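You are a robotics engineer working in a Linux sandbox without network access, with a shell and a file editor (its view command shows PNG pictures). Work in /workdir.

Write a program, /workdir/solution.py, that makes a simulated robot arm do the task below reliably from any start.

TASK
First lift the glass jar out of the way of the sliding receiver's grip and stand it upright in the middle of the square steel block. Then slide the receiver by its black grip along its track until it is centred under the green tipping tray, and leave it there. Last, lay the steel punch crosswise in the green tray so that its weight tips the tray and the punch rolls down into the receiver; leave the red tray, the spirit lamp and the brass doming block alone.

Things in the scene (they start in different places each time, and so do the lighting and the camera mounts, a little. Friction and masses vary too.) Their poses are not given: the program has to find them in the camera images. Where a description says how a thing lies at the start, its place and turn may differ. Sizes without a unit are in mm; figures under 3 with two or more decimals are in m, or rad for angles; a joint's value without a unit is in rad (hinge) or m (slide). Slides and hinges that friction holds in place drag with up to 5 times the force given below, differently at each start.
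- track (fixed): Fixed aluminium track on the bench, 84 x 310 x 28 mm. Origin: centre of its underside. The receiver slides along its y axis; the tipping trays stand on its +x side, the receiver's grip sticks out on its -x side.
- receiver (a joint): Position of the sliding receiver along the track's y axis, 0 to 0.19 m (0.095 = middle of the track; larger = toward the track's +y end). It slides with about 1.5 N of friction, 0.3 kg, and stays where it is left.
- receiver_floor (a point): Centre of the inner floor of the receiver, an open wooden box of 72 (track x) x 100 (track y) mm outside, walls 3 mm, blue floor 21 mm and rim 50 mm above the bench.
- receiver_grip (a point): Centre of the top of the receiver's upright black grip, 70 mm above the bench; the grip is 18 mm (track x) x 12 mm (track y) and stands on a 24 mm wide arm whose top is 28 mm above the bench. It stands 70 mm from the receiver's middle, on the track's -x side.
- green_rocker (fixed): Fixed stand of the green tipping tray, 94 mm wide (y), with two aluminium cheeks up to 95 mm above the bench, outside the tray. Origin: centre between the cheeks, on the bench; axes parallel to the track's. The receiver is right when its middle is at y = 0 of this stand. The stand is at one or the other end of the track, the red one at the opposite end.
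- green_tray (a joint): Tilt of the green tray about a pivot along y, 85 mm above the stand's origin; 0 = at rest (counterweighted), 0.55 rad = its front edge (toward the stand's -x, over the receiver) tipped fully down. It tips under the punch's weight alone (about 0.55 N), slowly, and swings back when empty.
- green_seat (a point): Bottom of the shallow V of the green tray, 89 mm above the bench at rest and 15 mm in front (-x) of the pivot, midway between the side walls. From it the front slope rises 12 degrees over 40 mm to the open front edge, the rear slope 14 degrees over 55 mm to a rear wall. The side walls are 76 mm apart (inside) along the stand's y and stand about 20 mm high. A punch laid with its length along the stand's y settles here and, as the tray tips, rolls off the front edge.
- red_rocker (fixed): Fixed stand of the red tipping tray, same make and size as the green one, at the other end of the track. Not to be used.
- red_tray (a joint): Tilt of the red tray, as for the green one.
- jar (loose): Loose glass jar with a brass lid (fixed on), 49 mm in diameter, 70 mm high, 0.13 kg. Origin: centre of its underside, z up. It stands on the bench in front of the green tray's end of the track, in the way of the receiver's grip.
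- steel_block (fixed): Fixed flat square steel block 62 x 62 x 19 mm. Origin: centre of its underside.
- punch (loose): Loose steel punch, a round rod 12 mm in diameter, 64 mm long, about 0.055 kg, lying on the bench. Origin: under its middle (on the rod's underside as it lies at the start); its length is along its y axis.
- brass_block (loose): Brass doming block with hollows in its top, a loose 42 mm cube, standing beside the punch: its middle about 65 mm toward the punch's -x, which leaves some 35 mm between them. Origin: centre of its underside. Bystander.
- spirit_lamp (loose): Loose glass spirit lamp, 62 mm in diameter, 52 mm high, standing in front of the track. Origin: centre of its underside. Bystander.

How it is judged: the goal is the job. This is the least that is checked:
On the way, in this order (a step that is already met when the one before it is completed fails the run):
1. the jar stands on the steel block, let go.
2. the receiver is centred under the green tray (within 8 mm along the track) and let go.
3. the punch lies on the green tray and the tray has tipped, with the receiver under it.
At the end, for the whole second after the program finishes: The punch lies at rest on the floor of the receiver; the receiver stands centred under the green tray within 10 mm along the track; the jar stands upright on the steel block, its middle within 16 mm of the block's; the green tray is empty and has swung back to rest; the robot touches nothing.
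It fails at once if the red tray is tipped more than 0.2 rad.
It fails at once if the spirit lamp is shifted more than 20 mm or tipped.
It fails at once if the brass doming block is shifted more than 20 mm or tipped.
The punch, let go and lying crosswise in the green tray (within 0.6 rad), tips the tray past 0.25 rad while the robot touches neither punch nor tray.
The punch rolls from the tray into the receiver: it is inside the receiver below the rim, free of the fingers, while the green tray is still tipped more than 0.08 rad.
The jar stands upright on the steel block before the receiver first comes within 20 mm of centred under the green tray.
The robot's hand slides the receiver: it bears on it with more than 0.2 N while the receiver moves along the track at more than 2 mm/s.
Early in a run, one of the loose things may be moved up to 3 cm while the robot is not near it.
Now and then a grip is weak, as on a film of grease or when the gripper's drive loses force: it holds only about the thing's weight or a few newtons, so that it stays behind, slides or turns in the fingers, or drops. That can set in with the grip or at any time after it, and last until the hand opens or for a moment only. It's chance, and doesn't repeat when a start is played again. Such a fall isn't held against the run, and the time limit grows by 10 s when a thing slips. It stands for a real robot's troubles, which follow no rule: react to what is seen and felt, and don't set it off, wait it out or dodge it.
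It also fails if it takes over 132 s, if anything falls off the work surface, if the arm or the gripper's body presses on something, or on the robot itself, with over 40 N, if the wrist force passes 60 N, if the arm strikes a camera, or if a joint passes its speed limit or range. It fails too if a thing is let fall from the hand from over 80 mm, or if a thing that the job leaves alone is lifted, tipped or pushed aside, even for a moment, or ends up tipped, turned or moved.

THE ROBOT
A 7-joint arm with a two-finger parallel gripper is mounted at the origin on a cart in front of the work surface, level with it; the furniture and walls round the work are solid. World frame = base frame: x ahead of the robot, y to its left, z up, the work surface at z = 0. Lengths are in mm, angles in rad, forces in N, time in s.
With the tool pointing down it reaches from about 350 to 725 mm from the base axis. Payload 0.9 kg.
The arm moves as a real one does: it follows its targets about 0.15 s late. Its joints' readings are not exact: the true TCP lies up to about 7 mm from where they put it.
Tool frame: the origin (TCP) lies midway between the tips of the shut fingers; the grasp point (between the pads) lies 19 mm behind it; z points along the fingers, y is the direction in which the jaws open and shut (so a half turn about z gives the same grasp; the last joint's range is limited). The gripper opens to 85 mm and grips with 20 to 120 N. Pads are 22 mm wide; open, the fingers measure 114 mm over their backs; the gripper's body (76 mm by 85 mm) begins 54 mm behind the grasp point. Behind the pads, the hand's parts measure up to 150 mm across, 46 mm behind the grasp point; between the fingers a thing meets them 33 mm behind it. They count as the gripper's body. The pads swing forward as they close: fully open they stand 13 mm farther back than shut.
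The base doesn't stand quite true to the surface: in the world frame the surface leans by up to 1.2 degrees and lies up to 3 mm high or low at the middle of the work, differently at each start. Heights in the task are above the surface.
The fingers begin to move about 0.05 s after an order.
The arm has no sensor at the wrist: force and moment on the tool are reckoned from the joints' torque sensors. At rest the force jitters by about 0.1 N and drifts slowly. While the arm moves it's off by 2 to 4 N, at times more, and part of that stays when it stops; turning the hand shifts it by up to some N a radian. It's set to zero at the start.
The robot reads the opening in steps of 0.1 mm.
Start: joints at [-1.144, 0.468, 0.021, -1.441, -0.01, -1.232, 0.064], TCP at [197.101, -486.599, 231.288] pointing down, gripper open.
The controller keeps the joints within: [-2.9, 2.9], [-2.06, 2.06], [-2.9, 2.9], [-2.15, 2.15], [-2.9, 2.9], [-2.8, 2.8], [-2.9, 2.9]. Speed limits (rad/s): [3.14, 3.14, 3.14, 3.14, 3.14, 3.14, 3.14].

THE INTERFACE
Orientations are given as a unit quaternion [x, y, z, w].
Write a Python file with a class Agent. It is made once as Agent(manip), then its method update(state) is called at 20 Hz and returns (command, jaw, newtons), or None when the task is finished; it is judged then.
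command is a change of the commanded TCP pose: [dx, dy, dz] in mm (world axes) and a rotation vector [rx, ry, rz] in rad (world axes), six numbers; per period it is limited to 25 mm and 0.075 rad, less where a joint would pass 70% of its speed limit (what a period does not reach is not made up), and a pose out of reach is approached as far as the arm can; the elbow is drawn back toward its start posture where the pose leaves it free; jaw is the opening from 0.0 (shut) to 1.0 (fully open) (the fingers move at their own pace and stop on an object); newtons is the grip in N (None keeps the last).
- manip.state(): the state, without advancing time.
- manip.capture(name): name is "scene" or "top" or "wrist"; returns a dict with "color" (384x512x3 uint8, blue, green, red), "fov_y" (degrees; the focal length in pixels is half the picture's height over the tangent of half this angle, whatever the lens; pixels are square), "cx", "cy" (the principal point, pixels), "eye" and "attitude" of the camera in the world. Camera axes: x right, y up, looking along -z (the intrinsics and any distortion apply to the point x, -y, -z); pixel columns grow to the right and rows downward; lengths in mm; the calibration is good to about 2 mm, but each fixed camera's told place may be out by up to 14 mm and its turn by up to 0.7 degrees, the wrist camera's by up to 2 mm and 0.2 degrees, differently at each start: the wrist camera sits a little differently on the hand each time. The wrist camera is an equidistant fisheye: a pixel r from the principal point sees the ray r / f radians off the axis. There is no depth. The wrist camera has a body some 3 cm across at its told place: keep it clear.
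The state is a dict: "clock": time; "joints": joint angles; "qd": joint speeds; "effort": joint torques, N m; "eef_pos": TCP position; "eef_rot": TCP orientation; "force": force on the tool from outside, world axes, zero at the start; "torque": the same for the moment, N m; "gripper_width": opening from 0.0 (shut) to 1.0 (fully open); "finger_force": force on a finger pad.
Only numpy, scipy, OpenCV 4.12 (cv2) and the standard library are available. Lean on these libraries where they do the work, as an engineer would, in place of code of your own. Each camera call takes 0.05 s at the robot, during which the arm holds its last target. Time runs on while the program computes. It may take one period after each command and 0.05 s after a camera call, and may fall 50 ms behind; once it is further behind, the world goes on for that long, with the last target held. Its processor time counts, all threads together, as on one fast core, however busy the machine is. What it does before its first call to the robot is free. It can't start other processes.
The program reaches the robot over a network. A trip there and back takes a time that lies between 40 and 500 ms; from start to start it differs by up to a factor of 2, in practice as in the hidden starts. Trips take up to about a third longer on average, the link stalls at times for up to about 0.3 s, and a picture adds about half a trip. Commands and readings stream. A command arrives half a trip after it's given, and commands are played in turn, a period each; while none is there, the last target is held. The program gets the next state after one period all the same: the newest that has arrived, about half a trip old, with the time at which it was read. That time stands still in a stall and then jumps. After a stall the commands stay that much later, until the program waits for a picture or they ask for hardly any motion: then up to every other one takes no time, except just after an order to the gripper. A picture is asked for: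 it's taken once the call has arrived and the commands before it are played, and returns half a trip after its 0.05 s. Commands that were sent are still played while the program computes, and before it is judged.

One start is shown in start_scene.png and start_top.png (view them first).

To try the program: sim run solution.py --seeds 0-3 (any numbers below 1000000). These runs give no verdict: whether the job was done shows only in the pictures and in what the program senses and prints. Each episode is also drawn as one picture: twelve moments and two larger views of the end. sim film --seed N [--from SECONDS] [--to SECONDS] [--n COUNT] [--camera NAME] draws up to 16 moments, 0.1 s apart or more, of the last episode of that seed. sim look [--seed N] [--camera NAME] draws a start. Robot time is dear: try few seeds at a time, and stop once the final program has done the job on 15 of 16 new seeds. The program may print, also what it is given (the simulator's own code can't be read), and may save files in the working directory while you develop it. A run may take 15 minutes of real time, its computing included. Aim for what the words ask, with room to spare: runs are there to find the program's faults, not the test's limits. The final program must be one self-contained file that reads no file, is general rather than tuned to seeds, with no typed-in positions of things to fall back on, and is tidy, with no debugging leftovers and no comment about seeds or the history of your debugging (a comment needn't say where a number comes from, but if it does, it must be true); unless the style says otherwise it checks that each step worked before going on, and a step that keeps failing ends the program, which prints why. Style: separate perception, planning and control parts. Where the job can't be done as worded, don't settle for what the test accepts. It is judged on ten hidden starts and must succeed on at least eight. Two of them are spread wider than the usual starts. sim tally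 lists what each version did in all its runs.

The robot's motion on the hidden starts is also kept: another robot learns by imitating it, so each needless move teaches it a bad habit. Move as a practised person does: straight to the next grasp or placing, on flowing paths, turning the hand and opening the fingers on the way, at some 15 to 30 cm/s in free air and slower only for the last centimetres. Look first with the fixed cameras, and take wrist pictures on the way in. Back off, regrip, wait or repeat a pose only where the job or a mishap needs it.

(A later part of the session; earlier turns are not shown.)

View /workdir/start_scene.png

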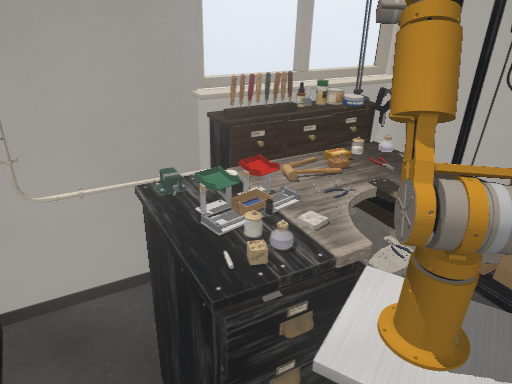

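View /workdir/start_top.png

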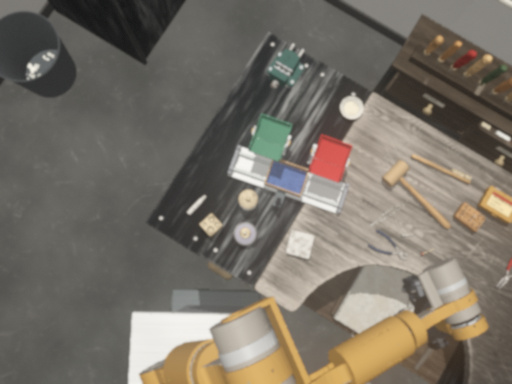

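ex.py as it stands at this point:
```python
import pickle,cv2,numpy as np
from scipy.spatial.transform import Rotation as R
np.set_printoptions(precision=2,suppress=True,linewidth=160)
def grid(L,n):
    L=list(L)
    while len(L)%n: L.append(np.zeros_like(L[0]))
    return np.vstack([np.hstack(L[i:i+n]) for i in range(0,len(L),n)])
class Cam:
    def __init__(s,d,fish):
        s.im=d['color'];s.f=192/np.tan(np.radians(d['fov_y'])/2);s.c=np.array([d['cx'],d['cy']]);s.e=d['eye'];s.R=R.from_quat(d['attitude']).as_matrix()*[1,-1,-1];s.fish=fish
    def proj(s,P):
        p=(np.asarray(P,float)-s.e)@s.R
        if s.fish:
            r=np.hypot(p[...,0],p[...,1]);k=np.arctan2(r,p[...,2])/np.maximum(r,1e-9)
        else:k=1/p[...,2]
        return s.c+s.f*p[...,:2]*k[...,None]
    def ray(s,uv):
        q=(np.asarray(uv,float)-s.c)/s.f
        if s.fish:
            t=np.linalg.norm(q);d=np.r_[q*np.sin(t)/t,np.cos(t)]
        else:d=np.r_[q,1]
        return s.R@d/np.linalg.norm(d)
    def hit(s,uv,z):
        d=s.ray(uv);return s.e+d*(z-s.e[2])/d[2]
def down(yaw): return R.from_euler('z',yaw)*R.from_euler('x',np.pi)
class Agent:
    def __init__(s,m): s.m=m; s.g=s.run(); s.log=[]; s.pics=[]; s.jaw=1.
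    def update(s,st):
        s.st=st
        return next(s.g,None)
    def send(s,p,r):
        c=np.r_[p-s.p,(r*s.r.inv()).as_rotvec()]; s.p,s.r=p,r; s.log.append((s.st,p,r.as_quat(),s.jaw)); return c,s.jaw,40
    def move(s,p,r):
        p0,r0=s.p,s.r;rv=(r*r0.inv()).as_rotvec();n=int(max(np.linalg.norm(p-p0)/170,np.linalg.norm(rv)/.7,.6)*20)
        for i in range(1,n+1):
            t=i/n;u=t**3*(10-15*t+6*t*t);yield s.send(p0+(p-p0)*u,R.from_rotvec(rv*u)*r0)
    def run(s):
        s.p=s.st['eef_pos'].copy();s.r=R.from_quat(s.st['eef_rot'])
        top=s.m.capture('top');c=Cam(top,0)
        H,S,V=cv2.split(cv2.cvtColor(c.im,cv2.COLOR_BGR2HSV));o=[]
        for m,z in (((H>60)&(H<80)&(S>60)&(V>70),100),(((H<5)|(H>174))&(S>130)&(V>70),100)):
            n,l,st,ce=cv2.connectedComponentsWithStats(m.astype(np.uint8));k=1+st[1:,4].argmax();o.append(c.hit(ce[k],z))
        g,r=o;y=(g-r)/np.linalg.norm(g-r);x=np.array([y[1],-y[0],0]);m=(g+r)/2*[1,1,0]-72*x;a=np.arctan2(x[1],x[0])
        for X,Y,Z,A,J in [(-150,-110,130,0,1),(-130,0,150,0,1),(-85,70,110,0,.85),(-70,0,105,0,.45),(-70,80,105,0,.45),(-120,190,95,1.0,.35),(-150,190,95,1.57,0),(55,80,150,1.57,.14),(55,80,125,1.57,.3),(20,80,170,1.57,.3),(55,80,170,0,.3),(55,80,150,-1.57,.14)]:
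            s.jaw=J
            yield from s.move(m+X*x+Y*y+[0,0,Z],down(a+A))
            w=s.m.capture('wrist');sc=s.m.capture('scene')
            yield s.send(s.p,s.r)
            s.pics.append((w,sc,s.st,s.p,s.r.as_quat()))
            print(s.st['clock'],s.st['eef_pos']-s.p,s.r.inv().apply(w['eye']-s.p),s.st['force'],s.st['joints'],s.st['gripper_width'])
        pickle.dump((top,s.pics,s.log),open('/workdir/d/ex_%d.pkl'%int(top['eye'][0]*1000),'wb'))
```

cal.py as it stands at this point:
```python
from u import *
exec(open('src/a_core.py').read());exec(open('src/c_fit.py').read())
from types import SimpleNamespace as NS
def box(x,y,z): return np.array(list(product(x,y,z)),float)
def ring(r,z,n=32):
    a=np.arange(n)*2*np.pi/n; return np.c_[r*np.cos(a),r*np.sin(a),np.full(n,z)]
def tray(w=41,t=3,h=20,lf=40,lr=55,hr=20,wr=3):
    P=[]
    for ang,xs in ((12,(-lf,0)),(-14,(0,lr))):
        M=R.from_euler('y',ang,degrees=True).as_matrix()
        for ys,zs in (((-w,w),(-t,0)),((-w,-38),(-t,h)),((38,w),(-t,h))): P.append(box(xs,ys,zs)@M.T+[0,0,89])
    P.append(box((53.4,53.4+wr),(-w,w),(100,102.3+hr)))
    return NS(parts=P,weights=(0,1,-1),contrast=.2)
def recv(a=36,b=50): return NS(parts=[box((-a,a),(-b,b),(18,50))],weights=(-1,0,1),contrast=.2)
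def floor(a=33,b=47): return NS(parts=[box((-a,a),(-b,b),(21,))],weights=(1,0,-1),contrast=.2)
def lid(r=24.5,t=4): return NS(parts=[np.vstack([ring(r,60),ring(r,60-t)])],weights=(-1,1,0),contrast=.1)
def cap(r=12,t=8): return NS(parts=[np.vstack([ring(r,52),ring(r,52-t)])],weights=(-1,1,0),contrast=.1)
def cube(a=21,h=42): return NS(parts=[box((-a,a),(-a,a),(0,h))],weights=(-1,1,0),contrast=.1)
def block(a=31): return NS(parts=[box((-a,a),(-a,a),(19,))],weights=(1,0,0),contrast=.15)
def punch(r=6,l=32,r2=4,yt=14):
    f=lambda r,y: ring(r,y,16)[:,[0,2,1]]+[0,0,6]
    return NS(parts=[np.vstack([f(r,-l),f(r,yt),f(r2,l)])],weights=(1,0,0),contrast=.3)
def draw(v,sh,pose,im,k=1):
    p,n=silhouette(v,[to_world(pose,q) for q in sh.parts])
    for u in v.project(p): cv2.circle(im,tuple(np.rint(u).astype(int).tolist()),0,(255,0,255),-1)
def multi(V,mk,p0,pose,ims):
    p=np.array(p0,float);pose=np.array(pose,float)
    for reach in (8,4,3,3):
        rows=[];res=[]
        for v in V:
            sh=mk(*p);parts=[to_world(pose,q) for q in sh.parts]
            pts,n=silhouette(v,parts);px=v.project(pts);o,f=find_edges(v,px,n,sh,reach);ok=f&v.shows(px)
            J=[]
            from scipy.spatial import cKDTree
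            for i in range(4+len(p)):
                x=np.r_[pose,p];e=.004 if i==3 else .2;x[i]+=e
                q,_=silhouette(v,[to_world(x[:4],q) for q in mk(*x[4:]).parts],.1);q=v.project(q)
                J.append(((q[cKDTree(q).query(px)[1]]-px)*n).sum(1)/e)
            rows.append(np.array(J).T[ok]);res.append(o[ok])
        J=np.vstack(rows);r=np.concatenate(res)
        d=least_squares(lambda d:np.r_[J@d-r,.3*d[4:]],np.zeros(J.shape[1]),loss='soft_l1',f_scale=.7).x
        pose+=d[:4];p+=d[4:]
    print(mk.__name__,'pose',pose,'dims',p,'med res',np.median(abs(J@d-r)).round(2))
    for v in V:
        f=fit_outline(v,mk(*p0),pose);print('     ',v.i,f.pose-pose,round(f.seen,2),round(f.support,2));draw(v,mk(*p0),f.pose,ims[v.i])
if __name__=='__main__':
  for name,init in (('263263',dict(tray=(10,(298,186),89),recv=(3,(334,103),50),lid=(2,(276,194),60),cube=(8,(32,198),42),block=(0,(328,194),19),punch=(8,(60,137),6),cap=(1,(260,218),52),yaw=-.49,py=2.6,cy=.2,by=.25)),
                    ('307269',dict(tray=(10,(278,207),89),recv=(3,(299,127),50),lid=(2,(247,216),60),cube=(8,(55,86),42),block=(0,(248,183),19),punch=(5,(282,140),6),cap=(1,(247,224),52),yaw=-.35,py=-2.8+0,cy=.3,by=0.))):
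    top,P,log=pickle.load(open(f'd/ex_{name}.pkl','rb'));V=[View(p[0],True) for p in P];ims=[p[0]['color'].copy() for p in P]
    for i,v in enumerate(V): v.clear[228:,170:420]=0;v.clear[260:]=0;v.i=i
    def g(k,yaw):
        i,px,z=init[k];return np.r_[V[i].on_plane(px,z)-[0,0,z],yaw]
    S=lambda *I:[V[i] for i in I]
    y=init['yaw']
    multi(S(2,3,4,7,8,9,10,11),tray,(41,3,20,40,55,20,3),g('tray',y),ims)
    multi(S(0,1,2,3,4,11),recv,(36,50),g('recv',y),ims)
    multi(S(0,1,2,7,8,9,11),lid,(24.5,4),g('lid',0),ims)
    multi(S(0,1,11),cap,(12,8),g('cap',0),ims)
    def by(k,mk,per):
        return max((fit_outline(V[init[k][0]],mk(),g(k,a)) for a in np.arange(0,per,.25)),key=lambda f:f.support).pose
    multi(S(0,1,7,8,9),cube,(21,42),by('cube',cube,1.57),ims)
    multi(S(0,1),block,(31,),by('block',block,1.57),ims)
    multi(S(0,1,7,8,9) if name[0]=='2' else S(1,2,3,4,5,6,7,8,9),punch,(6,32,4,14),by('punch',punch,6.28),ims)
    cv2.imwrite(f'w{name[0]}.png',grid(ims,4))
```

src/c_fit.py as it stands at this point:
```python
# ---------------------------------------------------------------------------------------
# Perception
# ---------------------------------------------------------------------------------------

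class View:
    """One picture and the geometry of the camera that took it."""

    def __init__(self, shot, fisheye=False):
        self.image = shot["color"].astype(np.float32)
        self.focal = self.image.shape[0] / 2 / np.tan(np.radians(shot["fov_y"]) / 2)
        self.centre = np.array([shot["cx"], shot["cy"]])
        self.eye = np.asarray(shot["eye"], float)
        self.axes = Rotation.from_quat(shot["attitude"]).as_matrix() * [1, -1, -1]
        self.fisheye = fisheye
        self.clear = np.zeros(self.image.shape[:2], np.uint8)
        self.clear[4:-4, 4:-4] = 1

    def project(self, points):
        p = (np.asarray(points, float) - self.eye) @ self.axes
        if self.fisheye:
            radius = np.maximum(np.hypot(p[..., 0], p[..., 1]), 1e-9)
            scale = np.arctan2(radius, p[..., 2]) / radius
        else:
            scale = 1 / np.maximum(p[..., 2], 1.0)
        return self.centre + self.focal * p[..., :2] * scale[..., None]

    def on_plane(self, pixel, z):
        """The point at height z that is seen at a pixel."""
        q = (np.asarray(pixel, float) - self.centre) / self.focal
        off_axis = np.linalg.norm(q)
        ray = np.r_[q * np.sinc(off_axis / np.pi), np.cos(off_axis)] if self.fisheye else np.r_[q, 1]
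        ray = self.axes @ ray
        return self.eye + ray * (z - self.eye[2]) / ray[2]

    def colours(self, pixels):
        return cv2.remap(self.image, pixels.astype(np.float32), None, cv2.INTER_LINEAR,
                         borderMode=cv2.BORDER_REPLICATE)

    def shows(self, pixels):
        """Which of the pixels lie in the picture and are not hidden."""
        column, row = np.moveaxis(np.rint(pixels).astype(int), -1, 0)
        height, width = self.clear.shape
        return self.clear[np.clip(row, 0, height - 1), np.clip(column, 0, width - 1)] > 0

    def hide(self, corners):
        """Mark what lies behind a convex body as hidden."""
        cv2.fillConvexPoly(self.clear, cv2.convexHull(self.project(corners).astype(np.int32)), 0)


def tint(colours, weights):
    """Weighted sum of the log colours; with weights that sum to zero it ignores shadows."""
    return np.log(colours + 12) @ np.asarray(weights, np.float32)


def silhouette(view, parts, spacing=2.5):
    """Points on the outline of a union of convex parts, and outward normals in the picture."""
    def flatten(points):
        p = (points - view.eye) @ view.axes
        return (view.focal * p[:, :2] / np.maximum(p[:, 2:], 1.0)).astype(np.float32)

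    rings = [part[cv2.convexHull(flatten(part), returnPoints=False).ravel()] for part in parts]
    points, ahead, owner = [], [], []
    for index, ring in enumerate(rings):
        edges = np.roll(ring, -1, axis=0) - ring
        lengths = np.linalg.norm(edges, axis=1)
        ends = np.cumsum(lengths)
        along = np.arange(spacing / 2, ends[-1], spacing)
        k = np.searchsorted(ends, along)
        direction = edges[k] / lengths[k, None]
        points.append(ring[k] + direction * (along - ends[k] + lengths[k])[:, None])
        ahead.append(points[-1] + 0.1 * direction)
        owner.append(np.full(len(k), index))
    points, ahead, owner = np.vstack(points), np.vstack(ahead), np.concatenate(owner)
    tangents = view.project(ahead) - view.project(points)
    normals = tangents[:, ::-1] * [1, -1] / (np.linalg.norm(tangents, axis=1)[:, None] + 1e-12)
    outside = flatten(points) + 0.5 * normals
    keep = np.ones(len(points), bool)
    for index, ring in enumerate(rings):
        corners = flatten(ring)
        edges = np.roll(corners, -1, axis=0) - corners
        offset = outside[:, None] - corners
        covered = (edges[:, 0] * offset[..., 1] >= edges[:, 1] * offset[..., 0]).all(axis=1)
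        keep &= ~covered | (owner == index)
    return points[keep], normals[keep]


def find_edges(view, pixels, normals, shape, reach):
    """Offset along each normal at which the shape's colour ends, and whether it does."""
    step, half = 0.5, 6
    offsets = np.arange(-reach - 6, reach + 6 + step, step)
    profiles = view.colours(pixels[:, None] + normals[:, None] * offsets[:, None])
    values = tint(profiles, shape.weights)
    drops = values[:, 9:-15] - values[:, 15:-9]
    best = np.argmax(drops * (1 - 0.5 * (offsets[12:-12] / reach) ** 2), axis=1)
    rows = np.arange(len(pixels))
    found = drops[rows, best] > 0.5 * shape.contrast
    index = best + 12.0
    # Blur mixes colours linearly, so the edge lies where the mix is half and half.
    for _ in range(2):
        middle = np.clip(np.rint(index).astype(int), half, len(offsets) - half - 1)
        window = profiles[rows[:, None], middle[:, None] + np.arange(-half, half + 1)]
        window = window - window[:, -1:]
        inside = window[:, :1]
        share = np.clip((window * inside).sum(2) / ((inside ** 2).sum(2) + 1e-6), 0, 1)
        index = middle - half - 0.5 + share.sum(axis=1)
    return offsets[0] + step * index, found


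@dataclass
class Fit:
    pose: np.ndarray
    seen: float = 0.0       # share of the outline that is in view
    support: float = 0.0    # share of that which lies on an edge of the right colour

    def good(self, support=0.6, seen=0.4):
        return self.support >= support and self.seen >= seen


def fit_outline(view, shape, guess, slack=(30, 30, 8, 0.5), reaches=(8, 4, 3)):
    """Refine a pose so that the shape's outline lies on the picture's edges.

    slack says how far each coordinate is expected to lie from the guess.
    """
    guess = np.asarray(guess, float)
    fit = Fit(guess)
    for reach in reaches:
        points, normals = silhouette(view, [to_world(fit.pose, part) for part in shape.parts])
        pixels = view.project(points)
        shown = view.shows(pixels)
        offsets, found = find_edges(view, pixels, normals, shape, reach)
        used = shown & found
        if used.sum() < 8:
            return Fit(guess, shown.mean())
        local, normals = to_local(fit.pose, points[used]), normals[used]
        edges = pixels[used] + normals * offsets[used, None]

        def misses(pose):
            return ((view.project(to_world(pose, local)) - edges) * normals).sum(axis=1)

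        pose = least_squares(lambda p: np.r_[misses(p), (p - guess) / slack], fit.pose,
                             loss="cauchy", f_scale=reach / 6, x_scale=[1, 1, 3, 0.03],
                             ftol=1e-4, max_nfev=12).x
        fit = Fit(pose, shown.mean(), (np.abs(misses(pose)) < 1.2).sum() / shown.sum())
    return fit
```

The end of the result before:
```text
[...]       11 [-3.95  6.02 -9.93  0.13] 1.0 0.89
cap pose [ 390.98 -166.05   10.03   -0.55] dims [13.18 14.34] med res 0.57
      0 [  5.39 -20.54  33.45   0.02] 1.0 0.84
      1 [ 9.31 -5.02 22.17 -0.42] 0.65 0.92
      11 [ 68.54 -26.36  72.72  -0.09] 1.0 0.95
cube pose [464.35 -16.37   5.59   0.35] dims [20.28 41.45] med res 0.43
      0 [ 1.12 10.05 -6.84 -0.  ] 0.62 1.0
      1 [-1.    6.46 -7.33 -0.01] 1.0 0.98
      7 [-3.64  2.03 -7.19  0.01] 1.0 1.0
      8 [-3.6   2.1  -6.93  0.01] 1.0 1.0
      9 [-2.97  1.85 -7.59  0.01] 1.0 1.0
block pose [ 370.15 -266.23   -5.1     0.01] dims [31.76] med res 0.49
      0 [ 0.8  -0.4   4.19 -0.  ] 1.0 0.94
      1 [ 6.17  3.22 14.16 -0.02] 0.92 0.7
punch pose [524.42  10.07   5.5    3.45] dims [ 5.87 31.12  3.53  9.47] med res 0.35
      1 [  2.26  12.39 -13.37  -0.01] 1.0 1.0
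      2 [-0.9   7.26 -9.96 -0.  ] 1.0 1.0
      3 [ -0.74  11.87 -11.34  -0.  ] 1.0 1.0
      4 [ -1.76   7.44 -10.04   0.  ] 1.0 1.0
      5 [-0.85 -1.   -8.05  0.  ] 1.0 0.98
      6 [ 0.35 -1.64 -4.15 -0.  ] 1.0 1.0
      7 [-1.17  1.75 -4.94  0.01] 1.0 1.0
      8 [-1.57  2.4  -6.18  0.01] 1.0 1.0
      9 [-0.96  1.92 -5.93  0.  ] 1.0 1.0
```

```bash
cd /workdir; python3 - <<'E'
s=open('ex.py').read()
i=s.index("        H,S,V=cv2.split")
s=s[:i]+'''
        if top['eye'][0]<280: a=-.5;blk=(324,-306);jar=(496,-143);pu=(451,-38);py=3.65;tr=(628,-210);fr=(495,-55);fy=a
        else: a=-.34;blk=(370,-266);jar=(473,-120);pu=(524,10);py=3.45;tr=(609,-173);fr=(465,52);fy=-1.4
        X=np.array([np.cos(a),np.sin(a)]);Y=np.array([-X[1],X[0]])
        def look(xy,z,yaw,j):
            s.jaw=j
            yield from s.move(np.r_[xy,z].astype(float),down(yaw))
            w0=s.m.capture('wrist');w=s.m.capture('wrist')
            yield s.send(s.p,s.r)
            s.pics.append((w,w0,s.st,s.p,s.r.as_quat()))
        def touch(xy,z,yaw):
            s.jaw=0
            yield from s.move(np.r_[xy,100.],down(yaw))
            yield from s.move(np.r_[xy,z+12.],down(yaw))
            for i in range(14): yield s.send(s.p-[0,0,.12],s.r)
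            f0=s.st['force'][2];L=[]
            while s.st['force'][2]-f0<6 and s.p[2]>z-15:
                yield s.send(s.p-[0,0,.12],s.r);L.append((s.p[2],s.st['eef_pos'][2],s.st['force'][2]-f0))
            for i in range(12):
                yield s.send(s.p+[0,0,.3],s.r);L.append((s.p[2],s.st['eef_pos'][2],s.st['force'][2]-f0))
            print('touch',xy);print(np.array(L[-22:]).T)
            yield from s.move(np.r_[xy,110.],down(yaw))
        yield from look(blk,120,a,1)
        yield from touch(blk,19,a)
        yield from look(jar-20*X-20*Y,115,a,.85)
        yield from look(jar-70*Y,115,a,.5)
        q=py-1.57-3.14;D=np.array([np.cos(q),np.sin(q)])
        yield from look(pu-40*D,85,q,.35)
        yield from look(pu-40*D-50*X,100,q,.35)
        yield from touch(fr,0,fy)
        yield from look(pu,150,a-1.57,.14)
        yield from look(tr+25*Y,150,a-1.57,.14)
        yield from look(tr+50*Y-60*X,170,a-1.57,.14)
        yield from look(tr-40*X,160,a,.14)
        yield from look(tr-40*X-80*Y,160,a,.14)
        yield from look(tr-25*Y,150,a+1.57,.14)
        pickle.dump((top,s.pics,s.log),open('/workdir/d/ey_%d.pkl'%int(top['eye'][0]*1000),'wb'))
'''
open('ey.py','w').write(s)
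E
sim run ey.py --seeds 0,14
```

```text
seed 0: ran (44.35 s)
  peaks (forces smoothed over 0.04 s; joint_speed as a share of its limit): {'wrist_N': 29.14, 'joint_speed': 0.5}
  printed:
    touch (370, -266)
    [[15.88 15.76 15.64 15.52 15.4  15.28 15.16 15.04 14.92 14.8  15.1  15.4  15.7  16.   16.3  16.6  16.9  17.2  17.5  17.8  18.1  18.4 ]
     [17.72 17.54 17.42 17.3  17.16 17.06 17.02 17.01 16.99 16.95 16.94 16.93 16.91 16.91 16.9  16.89 16.87 16.88 16.89 16.89 16.9  16.91]
     [ 1.06  1.28  1.09  0.94  0.78  1.79  3.29  3.69  4.93  7.96  8.9  10.44 12.28 13.36 14.08 15.46 17.29 16.88 15.5  14.19 13.43 12.39]]
    touch (465, 52)
    [[-0.36 -0.48 -0.6  -0.72 -0.84 -0.96 -1.08 -1.2  -1.32 -1.44 -1.14 -0.84 -0.54 -0.24  0.06  0.36  0.66  0.96  1.26  1.56  1.86  2.16]
     [ 1.8   1.68  1.6   1.48  1.36  1.36  1.36  1.36  1.36  1.27  1.26  1.25  1.24  1.23  1.22  1.21  1.21  1.2   1.18  1.18  1.17  1.17]
     [ 0.44  0.46  0.46  0.39  1.78  1.78  1.78  1.78  1.78  9.03 10.12 11.49 12.75 14.07 15.61 16.42 17.73 19.67 21.22 22.47 23.77 24.79]]
seed 14: ran (51.19 s)
  peaks (forces smoothed over 0.04 s; joint_speed as a share of its limit): {'wrist_N': 18.6, 'joint_speed': 0.41}
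  printed:
    touch (324, -306)
    [[14.2  14.08 13.96 13.84 13.72 13.6  13.48 13.36 13.24 13.12 13.42 13.72 14.02 14.32 14.62 14.92 15.22 15.52 15.82 16.12 16.42 16.72]
     [16.04 15.92 15.83 15.74 15.65 15.54 15.42 15.41 15.4  15.39 15.39 15.38 15.38 15.37 15.36 15.35 15.35 15.35 15.34 15.35 15.35 15.36]
     [-0.76 -0.79 -0.75 -0.53 -0.38 -0.5   2.65  3.65  4.51  6.54  7.97  9.23 10.34 11.69 13.17 14.48 15.63 16.81 17.5  16.8  15.4  14.12]]
    touch (495, -55)
    [[-5.64 -5.76 -5.88 -6.   -6.12 -6.24 -6.36 -6.48 -6.6  -6.72 -6.42 -6.12 -5.82 -5.52 -5.22 -4.92 -4.62 -4.32 -4.02 -3.72 -3.42 -3.12]
     [-3.56 -3.74 -3.8  -3.95 -4.07 -4.15 -4.26 -4.32 -4.33 -4.35 -4.36 -4.37 -4.37 -4.38 -4.39 -4.39 -4.39 -4.4  -4.4  -4.4  -4.4  -4.4 ]
     [ 0.87  1.05  1.15  1.39  1.6   1.51  1.65  3.3   4.42  6.13  8.43  9.24 10.65 11.97 12.91 14.16 14.87 16.24 16.77 16.43 16.19 15.81]]
seed 0 drawn, picture: /workdir/pics/film_20_0.png
seed 14 drawn, picture: /workdir/pics/film_20_14.png
2 run
```

```bash
cd /workdir; cat > cal2.py <<'E'
from cal import *
import sys
for name,I in (('263263',dict(tray=(628,-210,-3,-.5),recv=(528,-264,-4,-.5),lid=(496,-143,-4,0),cube=(400,-79,0,.37),block=(324,-306,-2,.27),punch=(451,-38,0,3.65),cap=(404,-164,7,0))),
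               ('307269',dict(tray=(609,-173,-5,-.34),recv=(522,-233,-3,-.34),lid=(473,-120,0,0),cube=(464,-16,4,.35),block=(370,-266,-2,0),punch=(524,10,2,3.45),cap=(391,-166,10,0)))):
    top,P,log=pickle.load(open(f'd/ey_{name}.pkl','rb'));V=[View(p[k],True) for k in (0,1) for p in P];ims=[v.image.astype(np.uint8) for v in V]
    for i,v in enumerate(V): v.clear[228:,170:420]=0;v.clear[260:]=0;v.i=i
    print([(p[2]['eef_pos']-p[3]).round(2) for p in P][:3])
    S=lambda *I:[V[i] for i in I]
    multi(S(1,2,6,7,8,9,10),tray,(41,3,20,40,55,20,3),I['tray'],ims)
    multi(S(0,1,2,5,6,7),recv,(36,50),I['recv'],ims)
    multi(S(0,1,2,5,6,7),floor,(33,47),I['recv'],ims)
    multi(S(0,1,2,5,6,7,10),lid,(24.5,4),I['lid'],ims)
    multi(S(3,4,5,10),cube,(21,42),I['cube'],ims)
    multi(S(0,1,5),block,(31,),I['block'],ims)
    multi(S(3,4,5,10),punch,(6,32,3.5,10),I['punch'],ims)
    for i,mk,k in ((0,block,'block'),(1,lid,'lid'),(2,recv,'recv'),(3,punch,'punch'),(4,punch,'punch'),(9,tray,'tray')):
        print('moving-settled',V[i+11].eye-V[i].eye,fit_outline(V[i+11],mk(),I[k]).pose-fit_outline(V[i],mk(),I[k]).pose)
    cv2.imwrite(f'w{name[0]}.png',grid(ims[:11],4))
E
python3 cal2.py
```

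View /workdir/w2.png

```text
[array([ 0.1 , -0.39,  0.64]), array([ 0.07, -0.38,  0.63]), array([ 0.12, -0.26,  0.61])]
tray pose [ 626.98 -209.34   -0.8    -0.51] dims [40.2   5.23 17.21 39.92 57.54 11.61  2.23] med res 0.63
      1 [ 0.32 -0.29 -3.62 -0.  ] 0.29 0.88
      2 [ 0.39  0.52 -6.   -0.  ] 0.39 0.83
      6 [-0.45  1.3  -5.51  0.  ] 0.73 0.79
      7 [-0.38  1.09 -8.63 -0.  ] 1.0 0.75
      8 [-1.4   0.76 -5.49 -0.  ] 1.0 0.73
      9 [-0.69  1.47 -5.18 -0.01] 1.0 0.78
      10 [-0.73 -0.96 -8.15  0.  ] 0.74 0.98
recv pose [ 527.96 -264.16   -3.39   -0.51] dims [35.94 48.83] med res 0.49
      0 [ 1.88  0.48 -2.98 -0.  ] 0.56 0.87
      1 [-0.67 -1.25 -1.61  0.  ] 1.0 0.82
      2 [ 0.73 -1.33 -5.3   0.  ] 1.0 0.86
      5 [-4.42  2.59  7.29  0.  ] 0.63 0.68
      6 [ 0.27 -0.65  1.72  0.  ] 0.85 0.86
      7 [-0.35 -2.86  6.61  0.01] 0.69 0.84
floor pose [ 526.79 -263.63    3.75   -0.52] dims [31.16 44.13] med res 1.28
      0 [ 5.82 -6.46  0.03  0.01] 0.55 0.76
      1 [ -2.71  -9.07 -16.9    0.01] 1.0 0.63
      2 [-0.56 -0.3  -7.2   0.01] 1.0 0.84
      5 [-6.02 -2.77 -0.09 -0.01] 0.65 0.61
      6 [ -9.65   2.52 -37.01   0.02] 1.0 0.91
      7 [ -0.63  -5.21 -14.22   0.01] 0.73 0.88
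lid pose [ 495.9  -142.89   -5.09    0.02] dims [23.87  0.69] med res 0.64
      0 [ 4.38  7.02 -6.5  -0.07] 1.0 0.98
      1 [-0.99  0.34 -4.48 -0.17] 1.0 0.86
      2 [-1.44  3.15 -7.42  0.07] 0.75 0.98
      5 [ 1.07 -0.49 -8.32 -0.08] 1.0 0.78
      6 [ -9.57  10.54 -18.55   0.12] 1.0 0.78
      7 [-2.    2.42 -8.01  0.13] 1.0 0.8
      10 [-4.08 -0.39 -6.08 -0.01] 1.0 0.77
cube pose [399.55 -78.61  -1.42   0.35] dims [20.05 42.88] med res 0.4
      3 [-2.61 -1.09 -6.85  0.01] 1.0 0.88
      4 [ -3.83  -5.48 -32.57   0.01] 1.0 0.49
      5 [ -1.65   1.9  -11.91   0.  ] 1.0 0.94
      10 [-4.35  0.91 -4.09  0.  ] 1.0 0.96
block pose [ 324.68 -306.41   -2.51    0.27] dims [30.67] med res 0.23
      0 [-0.68  0.06 -2.72 -0.  ] 0.88 0.85
      1 [-2.46 -1.19 -2.52 -0.01] 0.76 0.96
      5 [0. 0. 0. 0.] 0.0 0.0
punch pose [449.83 -38.46  -2.19   3.65] dims [ 5.99 31.65  3.52 10.49] med res 0.52
      3 [-0.15 -0.35 -1.72 -0.  ] 1.0 0.98
      4 [-0.58 -0.18  0.5   0.  ] 1.0 1.0
      5 [ 1.05  2.31 -7.32  0.  ] 1.0 1.0
      10 [-0.55  1.52 -0.73  0.  ] 1.0 1.0
moving-settled [-1.81 -3.22  3.  ] [0.07 0.04 0.06 0.  ]
moving-settled [-4.16 -4.42  1.9 ] [-0.08  0.22 -0.49 -0.03]
moving-settled [ 0.68  5.31 -0.02] [-0.13  0.02  0.4  -0.  ]
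moving-settled [ 3.4  -3.54  0.15] [ 0.01  0.22  0.88 -0.  ]
moving-settled [ 5.59 -2.17 -1.43] [-0.04  0.09 -0.71 -0.  ]
moving-settled [ 4.37  6.31 -1.22] [-0.34 -0.45  0.76  0.01]
[array([-0.23, -0.14,  0.39]), array([ 0.01, -0.43,  0.58]), array([ 0.13, -0.18,  0.66])]
tray pose [ 608.46 -172.33   -0.75   -0.34] dims [39.92  4.12 18.85 41.13 57.89 11.71  2.12] med res 0.53
      1 [-0.94 -0.07 -1.71 -0.01] 0.31 0.96
      2 [-0.79  0.37 -3.84 -0.01] 0.39 0.89
      6 [-1.15  1.79 -4.41 -0.  ] 0.71 0.99
      7 [-1.14  1.73 -7.2  -0.  ] 1.0 0.8
      8 [-2.3  0.6 -3.8 -0. ] 1.0 0.65
      9 [-1.77  1.41 -3.25 -0.01] 1.0 0.78
      10 [-1.23 -1.21 -6.56 -0.  ] 0.74 0.91
recv pose [ 521.72 -232.74   -3.25   -0.34] dims [36.09 48.93] med res 0.47
      0 [ 1.34  1.45 -5.01 -0.  ] 0.67 0.83
      1 [-0.49 -0.93 -0.5   0.  ] 1.0 0.88
      2 [-0.04 -1.23 -1.09  0.  ] 1.0 0.75
      5 [-0.54  0.69 -0.03 -0.02] 0.12 0.84
      6 [ 1.05 -0.42  1.96  0.01] 1.0 0.63
      7 [-1.57  0.15 -7.09  0.01] 0.78 0.78
floor pose [ 521.85 -232.28    1.35   -0.34] dims [31.39 45.73] med res 0.6
      0 [ 6.   -0.42 -6.68 -0.01] 0.77 0.89
      1 [ -1.11  -4.99 -10.92   0.  ] 1.0 0.88
      2 [-0.84 -0.63 -4.47 -0.  ] 1.0 0.97
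      5 [0. 0. 0. 0.] 0.0 0.0
      6 [-1.55 -0.3  -8.36  0.  ] 1.0 0.93
      7 [ -1.05  -3.16 -12.3    0.01] 1.0 0.91
lid pose [ 472.29 -119.29   -1.84   -0.14] dims [23.87  0.38] med res 0.8
      0 [ 0.92  5.53 -5.89  0.08] 1.0 0.75
      1 [-2.31  0.24 -6.81 -0.15] 1.0 0.8
      2 [-2.07  1.95 -6.11  0.12] 0.74 0.73
      5 [-1.3  -1.01 -6.98 -0.27] 0.88 0.84
      6 [-3.48  3.68 -7.46  0.06] 1.0 0.91
      7 [-2.27  2.7  -7.97  0.24] 1.0 0.94
      10 [ -8.2   -1.24 -11.81   0.06] 1.0 0.88
cube pose [464.04 -15.37   2.63   0.34] dims [20.37 42.66] med res 0.44
      3 [-2.11 -0.15 -5.14  0.  ] 1.0 0.99
      4 [-1.32 -0.53 -4.49 -0.01] 1.0 0.96
      5 [-0.31  1.47 -4.8  -0.  ] 1.0 0.98
      10 [-2.64  1.29 -3.29  0.02] 1.0 0.97
block pose [ 371.36 -266.68   -0.13    0.  ] dims [30.69] med res 0.45
      0 [ 0.52 -0.02 -0.33 -0.  ] 0.89 0.9
      1 [-3.64 -2.3  -5.37  0.  ] 0.79 1.0
      5 [0. 0. 0. 0.] 0.0 0.0
punch pose [524.33  10.46   3.36   3.45] dims [ 6.16 31.61  3.67 10.36] med res 0.32
      3 [-0.03 -0.2  -0.71  0.  ] 1.0 1.0
      4 [-0.78 -1.58  8.36 -0.  ] 1.0 0.9
      5 [ 0.52  0.12  0.96 -0.  ] 1.0 1.0
      10 [-0.26  0.85 -0.74  0.  ] 0.84 1.0
moving-settled [-0.41 -1.65  1.68] [-0.01 -0.08 -0.77  0.  ]
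moving-settled [-4.06 -6.55  1.89] [ 0.95 -0.05  2.35 -0.01]
moving-settled [-0.34  5.79 -0.19] [ 0.47 -0.42 -2.42 -0.  ]
moving-settled [ 0.65 -2.75 -0.01] [-0.03  0.   -0.04 -0.  ]
moving-settled [ 5.57 -0.19 -2.01] [ 0.12 -0.02 -0.09 -0.  ]
moving-settled [ 3.63 10.17 -0.01] [-0.12 -0.18  0.25  0.  ]
```

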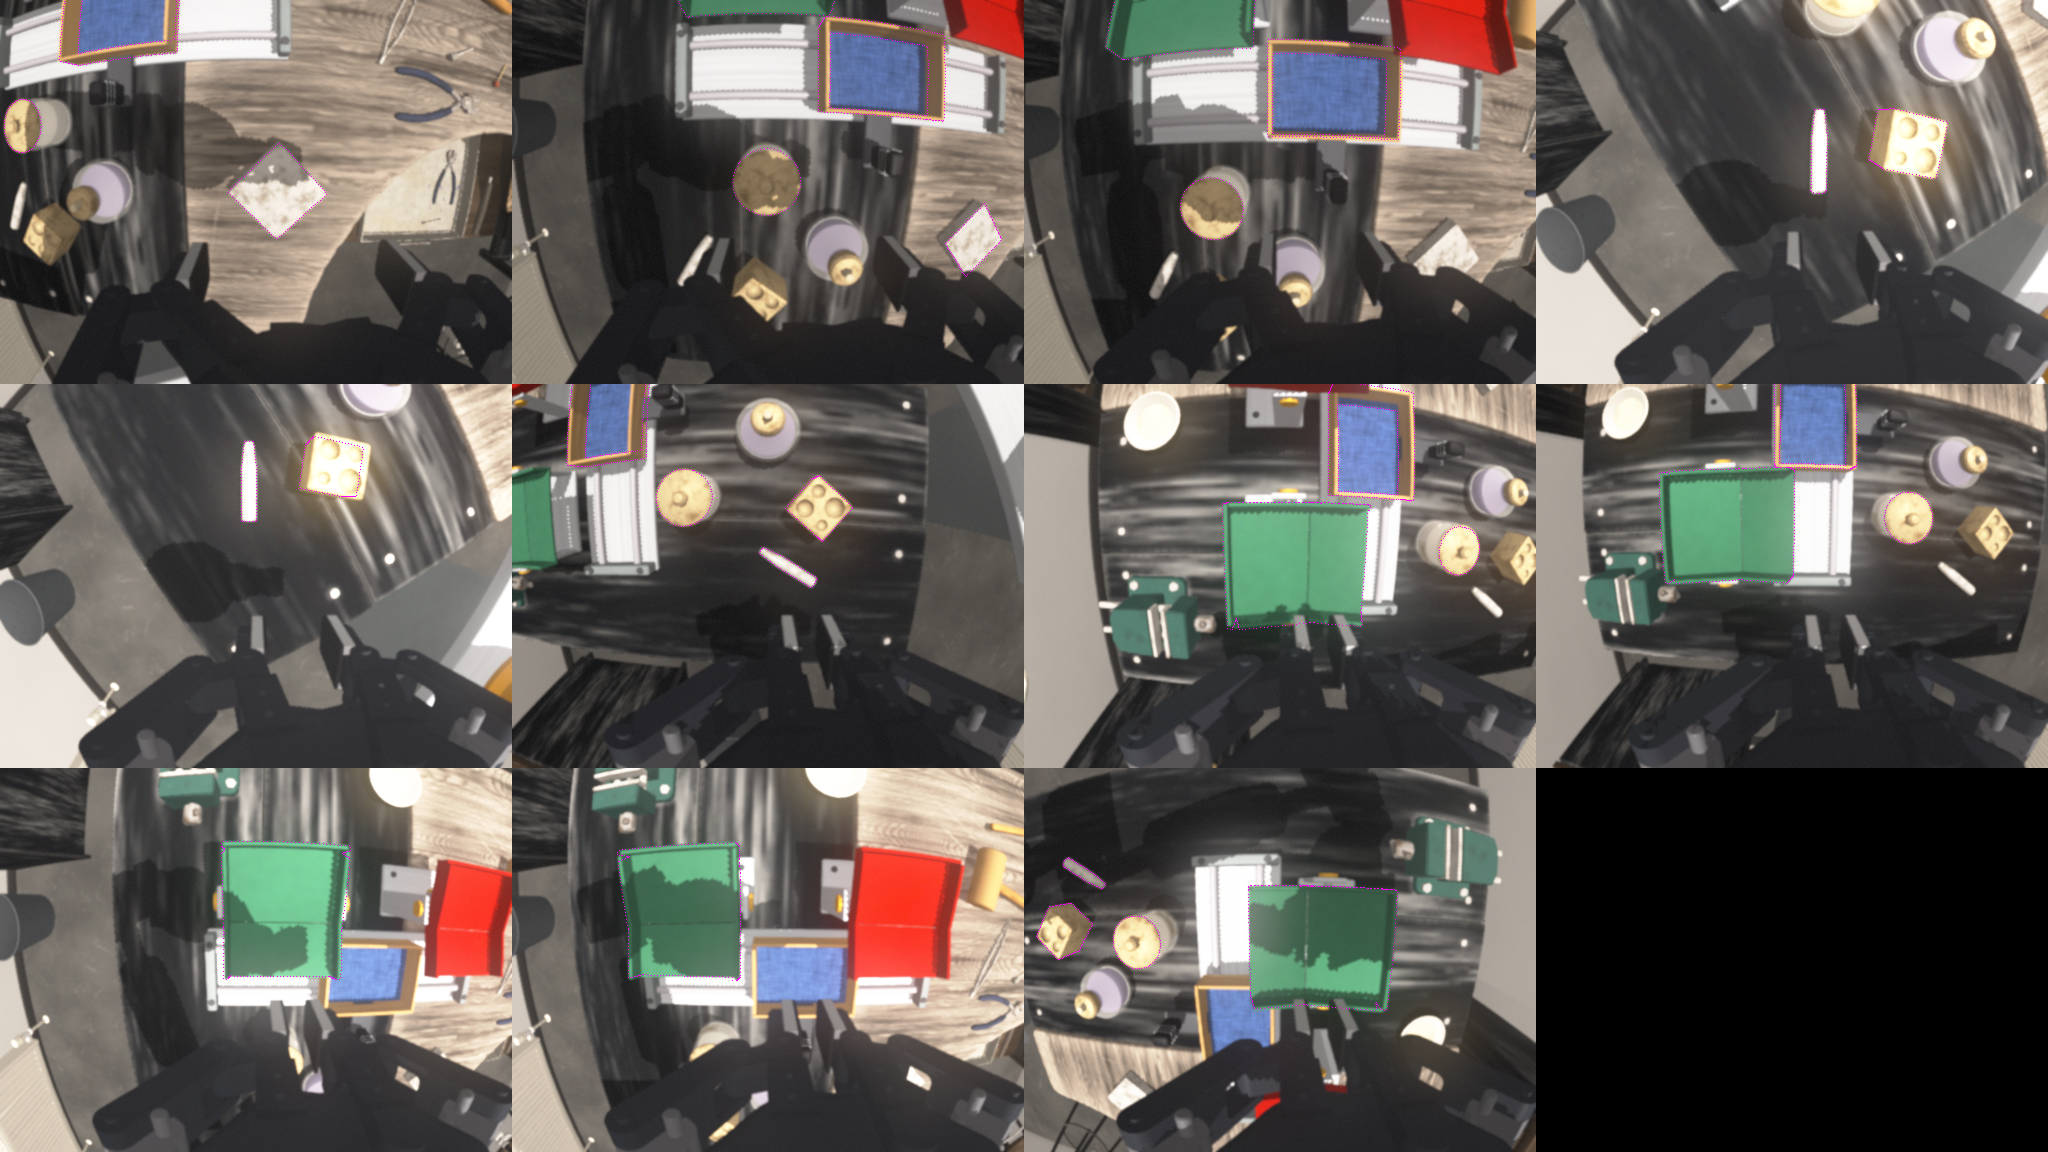

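```bash
cd /workdir; cat > cal3.py <<'E'
import cal
from cal import *
import sys,io,contextlib
G=float(sys.argv[1])
src=open('src/c_fit.py').read().replace("window = window - window[:, -1:]",f"window=window**{G}; window = window - window[:, -1:]")
exec(src,cal.__dict__)
def tray2(w=40,lf=40,lr=55,xr=57,zr=120):
    s=tray(w,2,20,lf,lr);s.parts[-1]=box((xr-2,xr),(-w,w),(100,zr));return s
def recv2(a=36,b=50,z=15): return NS(parts=[box((-a,a),(-b,b),(z,50))],weights=(-1,0,1),contrast=.2)
def cube2(a=21): s=cube(a);s.weights=(-.6,.5,.5);s.contrast=.2;return s
def lid2(r=24): return lid(r,1)
for name,I in (('263263',dict(tray=(628,-210,-3,-.5),recv=(528,-264,-4,-.5),lid=(496,-143,-4,0),cube=(400,-79,0,.37),block=(324,-306,-2,.27),punch=(451,-38,0,3.65),cap=(404,-164,7,0))),
               ('307269',dict(tray=(609,-173,-5,-.34),recv=(522,-233,-3,-.34),lid=(473,-120,0,0),cube=(464,-16,4,.35),block=(370,-266,-2,0),punch=(524,10,2,3.45),cap=(391,-166,10,0)))):
    top,P,log=pickle.load(open(f'd/ey_{name}.pkl','rb'));V=[View(p[k],True) for k in (0,1) for p in P];ims=[v.image.astype(np.uint8) for v in V]
    for i,v in enumerate(V): v.clear[228:,170:420]=0;v.clear[260:]=0;v.i=i
    S=lambda *I:[V[i] for i in I]
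    multi(S(1,2,6,7,8,9,10),tray2,(40,40,55,57,120),I['tray'],ims)
    multi(S(0,1,2,6),recv2,(36,50,15),I['recv'],ims)
    multi(S(0,1,2),lid2,(24,),I['lid'],ims)
    multi(S(3,4,5,10),cube2,(21,),I['cube'],ims)
    multi(S(0,1),block,(31,),I['block'],ims)
    multi(S(3,4,5,10),punch,(6,32,3.5,10),I['punch'],ims)
E
python3 cal3.py 1 > o1 & python3 cal3.py 2.2 > o2; wait; paste <(awk '{printf "%-100s\n",$0}' o1) o2
```

```text
tray2 pose [ 627.19 -209.42   -3.75   -0.51] dims [ 40.2   40.94  58.18  55.7  116.48] med res 0.52 	tray2 pose [ 627.69 -209.8    -3.69   -0.51] dims [ 40.23  41.65  57.88  54.96 116.51] med res 0.48
      1 [-1.55  0.63  2.94 -0.  ] 0.29 0.85                                                         	      1 [-1.97  0.87  3.08 -0.  ] 0.29 0.83
      2 [-1.64 -0.08  0.66 -0.  ] 0.37 0.85                                                         	      2 [-2.29  0.32  0.7  -0.  ] 0.37 0.85
      6 [-1.22  0.55 -2.86  0.  ] 0.78 0.6                                                          	      6 [-1.84  0.89 -2.69  0.  ] 0.78 0.6
      7 [-0.78  0.88  2.15 -0.01] 1.0 0.51                                                          	      7 [-1.54  1.25  2.05 -0.  ] 1.0 0.52
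      8 [-1.44  1.4  -2.39  0.  ] 1.0 0.57                                                          	      8 [-2.02  1.75 -1.97  0.  ] 1.0 0.54
      9 [-1.73  0.88  0.52 -0.01] 1.0 0.59                                                          	      9 [-2.11  1.34 -0.43 -0.  ] 1.0 0.59
      10 [-0.47 -0.   -4.29  0.  ] 0.79 0.71                                                        	      10 [-1.03  0.51 -3.7   0.  ] 0.79 0.71
recv2 pose [ 528.06 -264.1    -3.42   -0.51] dims [35.8  48.91 17.81] med res 0.45                  	recv2 pose [ 527.87 -264.13   -3.62   -0.51] dims [35.91 49.06 17.5 ] med res 0.44
      0 [ 3.16  1.11 -4.41  0.  ] 0.57 0.86                                                         	      0 [ 2.64  0.97 -3.24  0.  ] 0.57 0.85
      1 [-1.   -1.71 -1.47 -0.  ] 1.0 0.83                                                          	      1 [-0.83 -1.5  -1.38  0.  ] 1.0 0.81
      2 [ 0.64 -1.4  -5.28  0.  ] 1.0 0.86                                                          	      2 [ 0.66 -1.37 -4.83  0.  ] 1.0 0.84
      6 [-0.49 -0.42  0.21 -0.  ] 0.86 0.85                                                         	      6 [-0.08 -0.48  0.7  -0.  ] 0.86 0.85
lid2 pose [ 495.97 -143.21   -4.33   -0.  ] dims [23.91] med res 0.31                               	lid2 pose [ 495.83 -143.27   -4.83    0.01] dims [23.74] med res 0.4
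      0 [-1.86 -2.98  3.47 -0.15] 1.0 0.95                                                          	      0 [-0.36 -0.75  0.76 -0.04] 1.0 0.95
      1 [-0.44  0.28 -1.76 -0.08] 1.0 0.87                                                          	      1 [-0.66  0.51 -3.02 -0.09] 1.0 0.92
      2 [-0.28  0.57 -1.72  0.04] 0.74 0.98                                                         	      2 [-0.36  0.82 -2.52  0.  ] 0.75 0.93
cube2 pose [399.48 -78.68  -0.8    0.35] dims [20.12] med res 0.44                                  	cube2 pose [399.46 -78.72  -0.81   0.36] dims [19.94] med res 0.44
      3 [-2.48 -0.99 -7.04  0.01] 1.0 0.97                                                          	      3 [-2.82 -1.07 -7.87  0.  ] 1.0 0.96
      4 [-2.23 -2.33 -9.13  0.01] 1.0 0.85                                                          	      4 [-2.23 -2.34 -9.5   0.01] 1.0 0.77
      5 [ -1.61   2.01 -12.6    0.  ] 1.0 0.91                                                      	      5 [ -2.39   2.65 -17.04   0.  ] 1.0 0.92
      10 [-4.31  1.   -4.74 -0.  ] 1.0 0.96                                                         	      10 [-6.77  1.85 -7.57 -0.  ] 1.0 0.95
block pose [ 324.68 -306.41   -2.51    0.27] dims [30.67] med res 0.23                              	block pose [ 324.56 -306.47   -2.59    0.27] dims [30.45] med res 0.22
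      0 [-0.68  0.06 -2.72 -0.  ] 0.88 0.85                                                         	      0 [-0.96  0.17 -4.01  0.  ] 0.88 0.91
      1 [-2.46 -1.19 -2.52 -0.01] 0.76 0.96                                                         	      1 [-4.04 -2.26 -4.33 -0.01] 0.76 0.96
punch pose [449.83 -38.46  -2.19   3.65] dims [ 5.99 31.65  3.52 10.49] med res 0.52                	punch pose [449.76 -38.5   -2.42   3.65] dims [ 5.58 31.47  3.15 10.77] med res 0.43
      3 [-0.15 -0.35 -1.72 -0.  ] 1.0 0.98                                                          	      3 [-1.06  0.15 -7.71 -0.  ] 1.0 1.0
      4 [-0.58 -0.18  0.5   0.  ] 1.0 1.0                                                           	      4 [-0.39 -0.19 -3.7   0.  ] 1.0 1.0
      5 [ 1.05  2.31 -7.32  0.  ] 1.0 1.0                                                           	      5 [  1.3   12.83 -40.13   0.01] 1.0 0.94
      10 [-0.55  1.52 -0.73  0.  ] 1.0 1.0                                                          	      10 [-10.92   8.97 -16.84   0.  ] 1.0 1.0
tray2 pose [ 608.86 -172.44   -2.4    -0.34] dims [ 39.95  42.05  57.76  54.6  117.3 ] med res 0.54 	tray2 pose [ 610.1  -172.88   -2.34   -0.33] dims [ 39.99  43.51  56.22  53.45 116.23] med res 0.64
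      1 [-2.82  0.57  2.88 -0.01] 0.3 0.98                                                          	      1 [-4.05  1.07  3.83 -0.01] 0.3 0.92
      2 [-2.71 -0.22  1.45 -0.01] 0.38 0.91                                                         	      2 [-4.1   0.21  1.41 -0.01] 0.37 0.88
      6 [-1.95  0.96 -2.97 -0.  ] 0.77 0.72                                                         	      6 [ 0.66 -0.16 11.33 -0.01] 0.74 0.69
      7 [-2.02  1.1  -4.07 -0.  ] 1.0 0.52                                                          	      7 [-3.66  1.71 -3.35 -0.  ] 1.0 0.52
      8 [-2.74  1.34 -1.71  0.  ] 1.0 0.51                                                          	      8 [-4.1   1.75 -1.35 -0.  ] 1.0 0.52
      9 [-2.62  0.87 -0.72 -0.  ] 1.0 0.55                                                          	      9 [ 0.5  -1.44  3.47 -0.01] 1.0 0.44
      10 [-1.31 -0.15 -4.08 -0.  ] 0.78 0.66                                                        	      10 [-2.73  0.39 -3.81 -0.01] 0.78 0.67
recv2 pose [ 521.73 -232.91   -2.66   -0.34] dims [36.02 48.54 13.82] med res 0.46                  	recv2 pose [ 521.64 -232.79   -2.34   -0.34] dims [35.89 48.65 11.75] med res 0.58
      0 [ 1.66  1.7  -5.98 -0.  ] 0.67 0.82                                                         	      0 [ 1.39  1.65 -5.32 -0.01] 0.67 0.84
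      1 [-0.62 -1.2  -1.12  0.  ] 1.0 0.86                                                          	      1 [-0.66 -1.02 -1.42 -0.  ] 1.0 0.91
      2 [-0.05 -1.06 -1.67 -0.  ] 1.0 0.76                                                          	      2 [ 0.02 -1.02 -2.54 -0.  ] 1.0 0.92
      6 [ 0.17  0.06 -0.59  0.  ] 1.0 0.67                                                          	      6 [ 0.6  -0.09 -0.52  0.  ] 1.0 0.54
lid2 pose [ 472.04 -119.89    0.36    0.01] dims [23.46] med res 0.33                               	lid2 pose [ 471.99 -119.9     0.15    0.13] dims [23.17] med res 0.33
      0 [ 0.43  2.75 -3.56  0.08] 1.0 0.89                                                          	      0 [ 1.03  5.07 -6.8   0.01] 1.0 0.93
      1 [-1.35  0.56 -5.52 -0.04] 1.0 0.84                                                          	      1 [-1.53  0.57 -6.66  0.  ] 1.0 0.85
      2 [-0.82  1.05 -4.21 -0.02] 0.74 0.84                                                         	      2 [-1.37  1.91 -6.96 -0.01] 0.74 0.78
cube2 pose [464.04 -15.37   3.11   0.34] dims [20.41] med res 0.43                                  	cube2 pose [464.03 -15.35   3.18   0.34] dims [20.08] med res 0.48
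      3 [-2.12 -0.15 -5.64  0.  ] 1.0 0.99                                                          	      3 [-3.32 -0.24 -8.43  0.  ] 1.0 0.99
      4 [-1.34 -0.52 -5.02 -0.01] 1.0 0.97                                                          	      4 [-1.83 -0.89 -7.52 -0.01] 1.0 0.95
      5 [-0.35  1.48 -5.35 -0.  ] 1.0 0.98                                                          	      5 [ -1.49   2.38 -10.33  -0.  ] 1.0 0.99
      10 [-2.64  1.3  -3.78  0.02] 1.0 0.97                                                         	      10 [-4.82  2.97 -7.93  0.02] 1.0 0.96
block pose [ 371.36 -266.68   -0.13    0.  ] dims [30.69] med res 0.45                              	block pose [ 371.33 -266.72   -0.26    0.  ] dims [30.46] med res 0.48
      0 [ 0.52 -0.02 -0.33 -0.  ] 0.89 0.9                                                          	      0 [-0.17 -0.06 -3.04  0.  ] 0.91 0.87
      1 [-3.64 -2.3  -5.37  0.  ] 0.79 1.0                                                          	      1 [-4.94 -3.4  -7.42  0.  ] 0.79 1.0
punch pose [524.33  10.46   3.36   3.45] dims [ 6.16 31.61  3.67 10.36] med res 0.32                	punch pose [524.39  10.43   3.87   3.45] dims [ 5.7  31.27  3.33  9.36] med res 0.35
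      3 [-0.03 -0.2  -0.71  0.  ] 1.0 1.0                                                           	      3 [-0.92  0.65 -7.45  0.  ] 1.0 1.0
      4 [-0.78 -1.58  8.36 -0.  ] 1.0 0.9                                                           	      4 [-0.28 -0.38 -2.21 -0.  ] 1.0 0.98
      5 [ 0.52  0.12  0.96 -0.  ] 1.0 1.0                                                           	      5 [  0.6    3.01 -10.08  -0.  ] 1.0 1.0
      10 [-0.26  0.85 -0.74  0.  ] 0.84 1.0                                                         	      10 [ -7.11  11.78 -26.34   0.  ] 0.87 0.98
```

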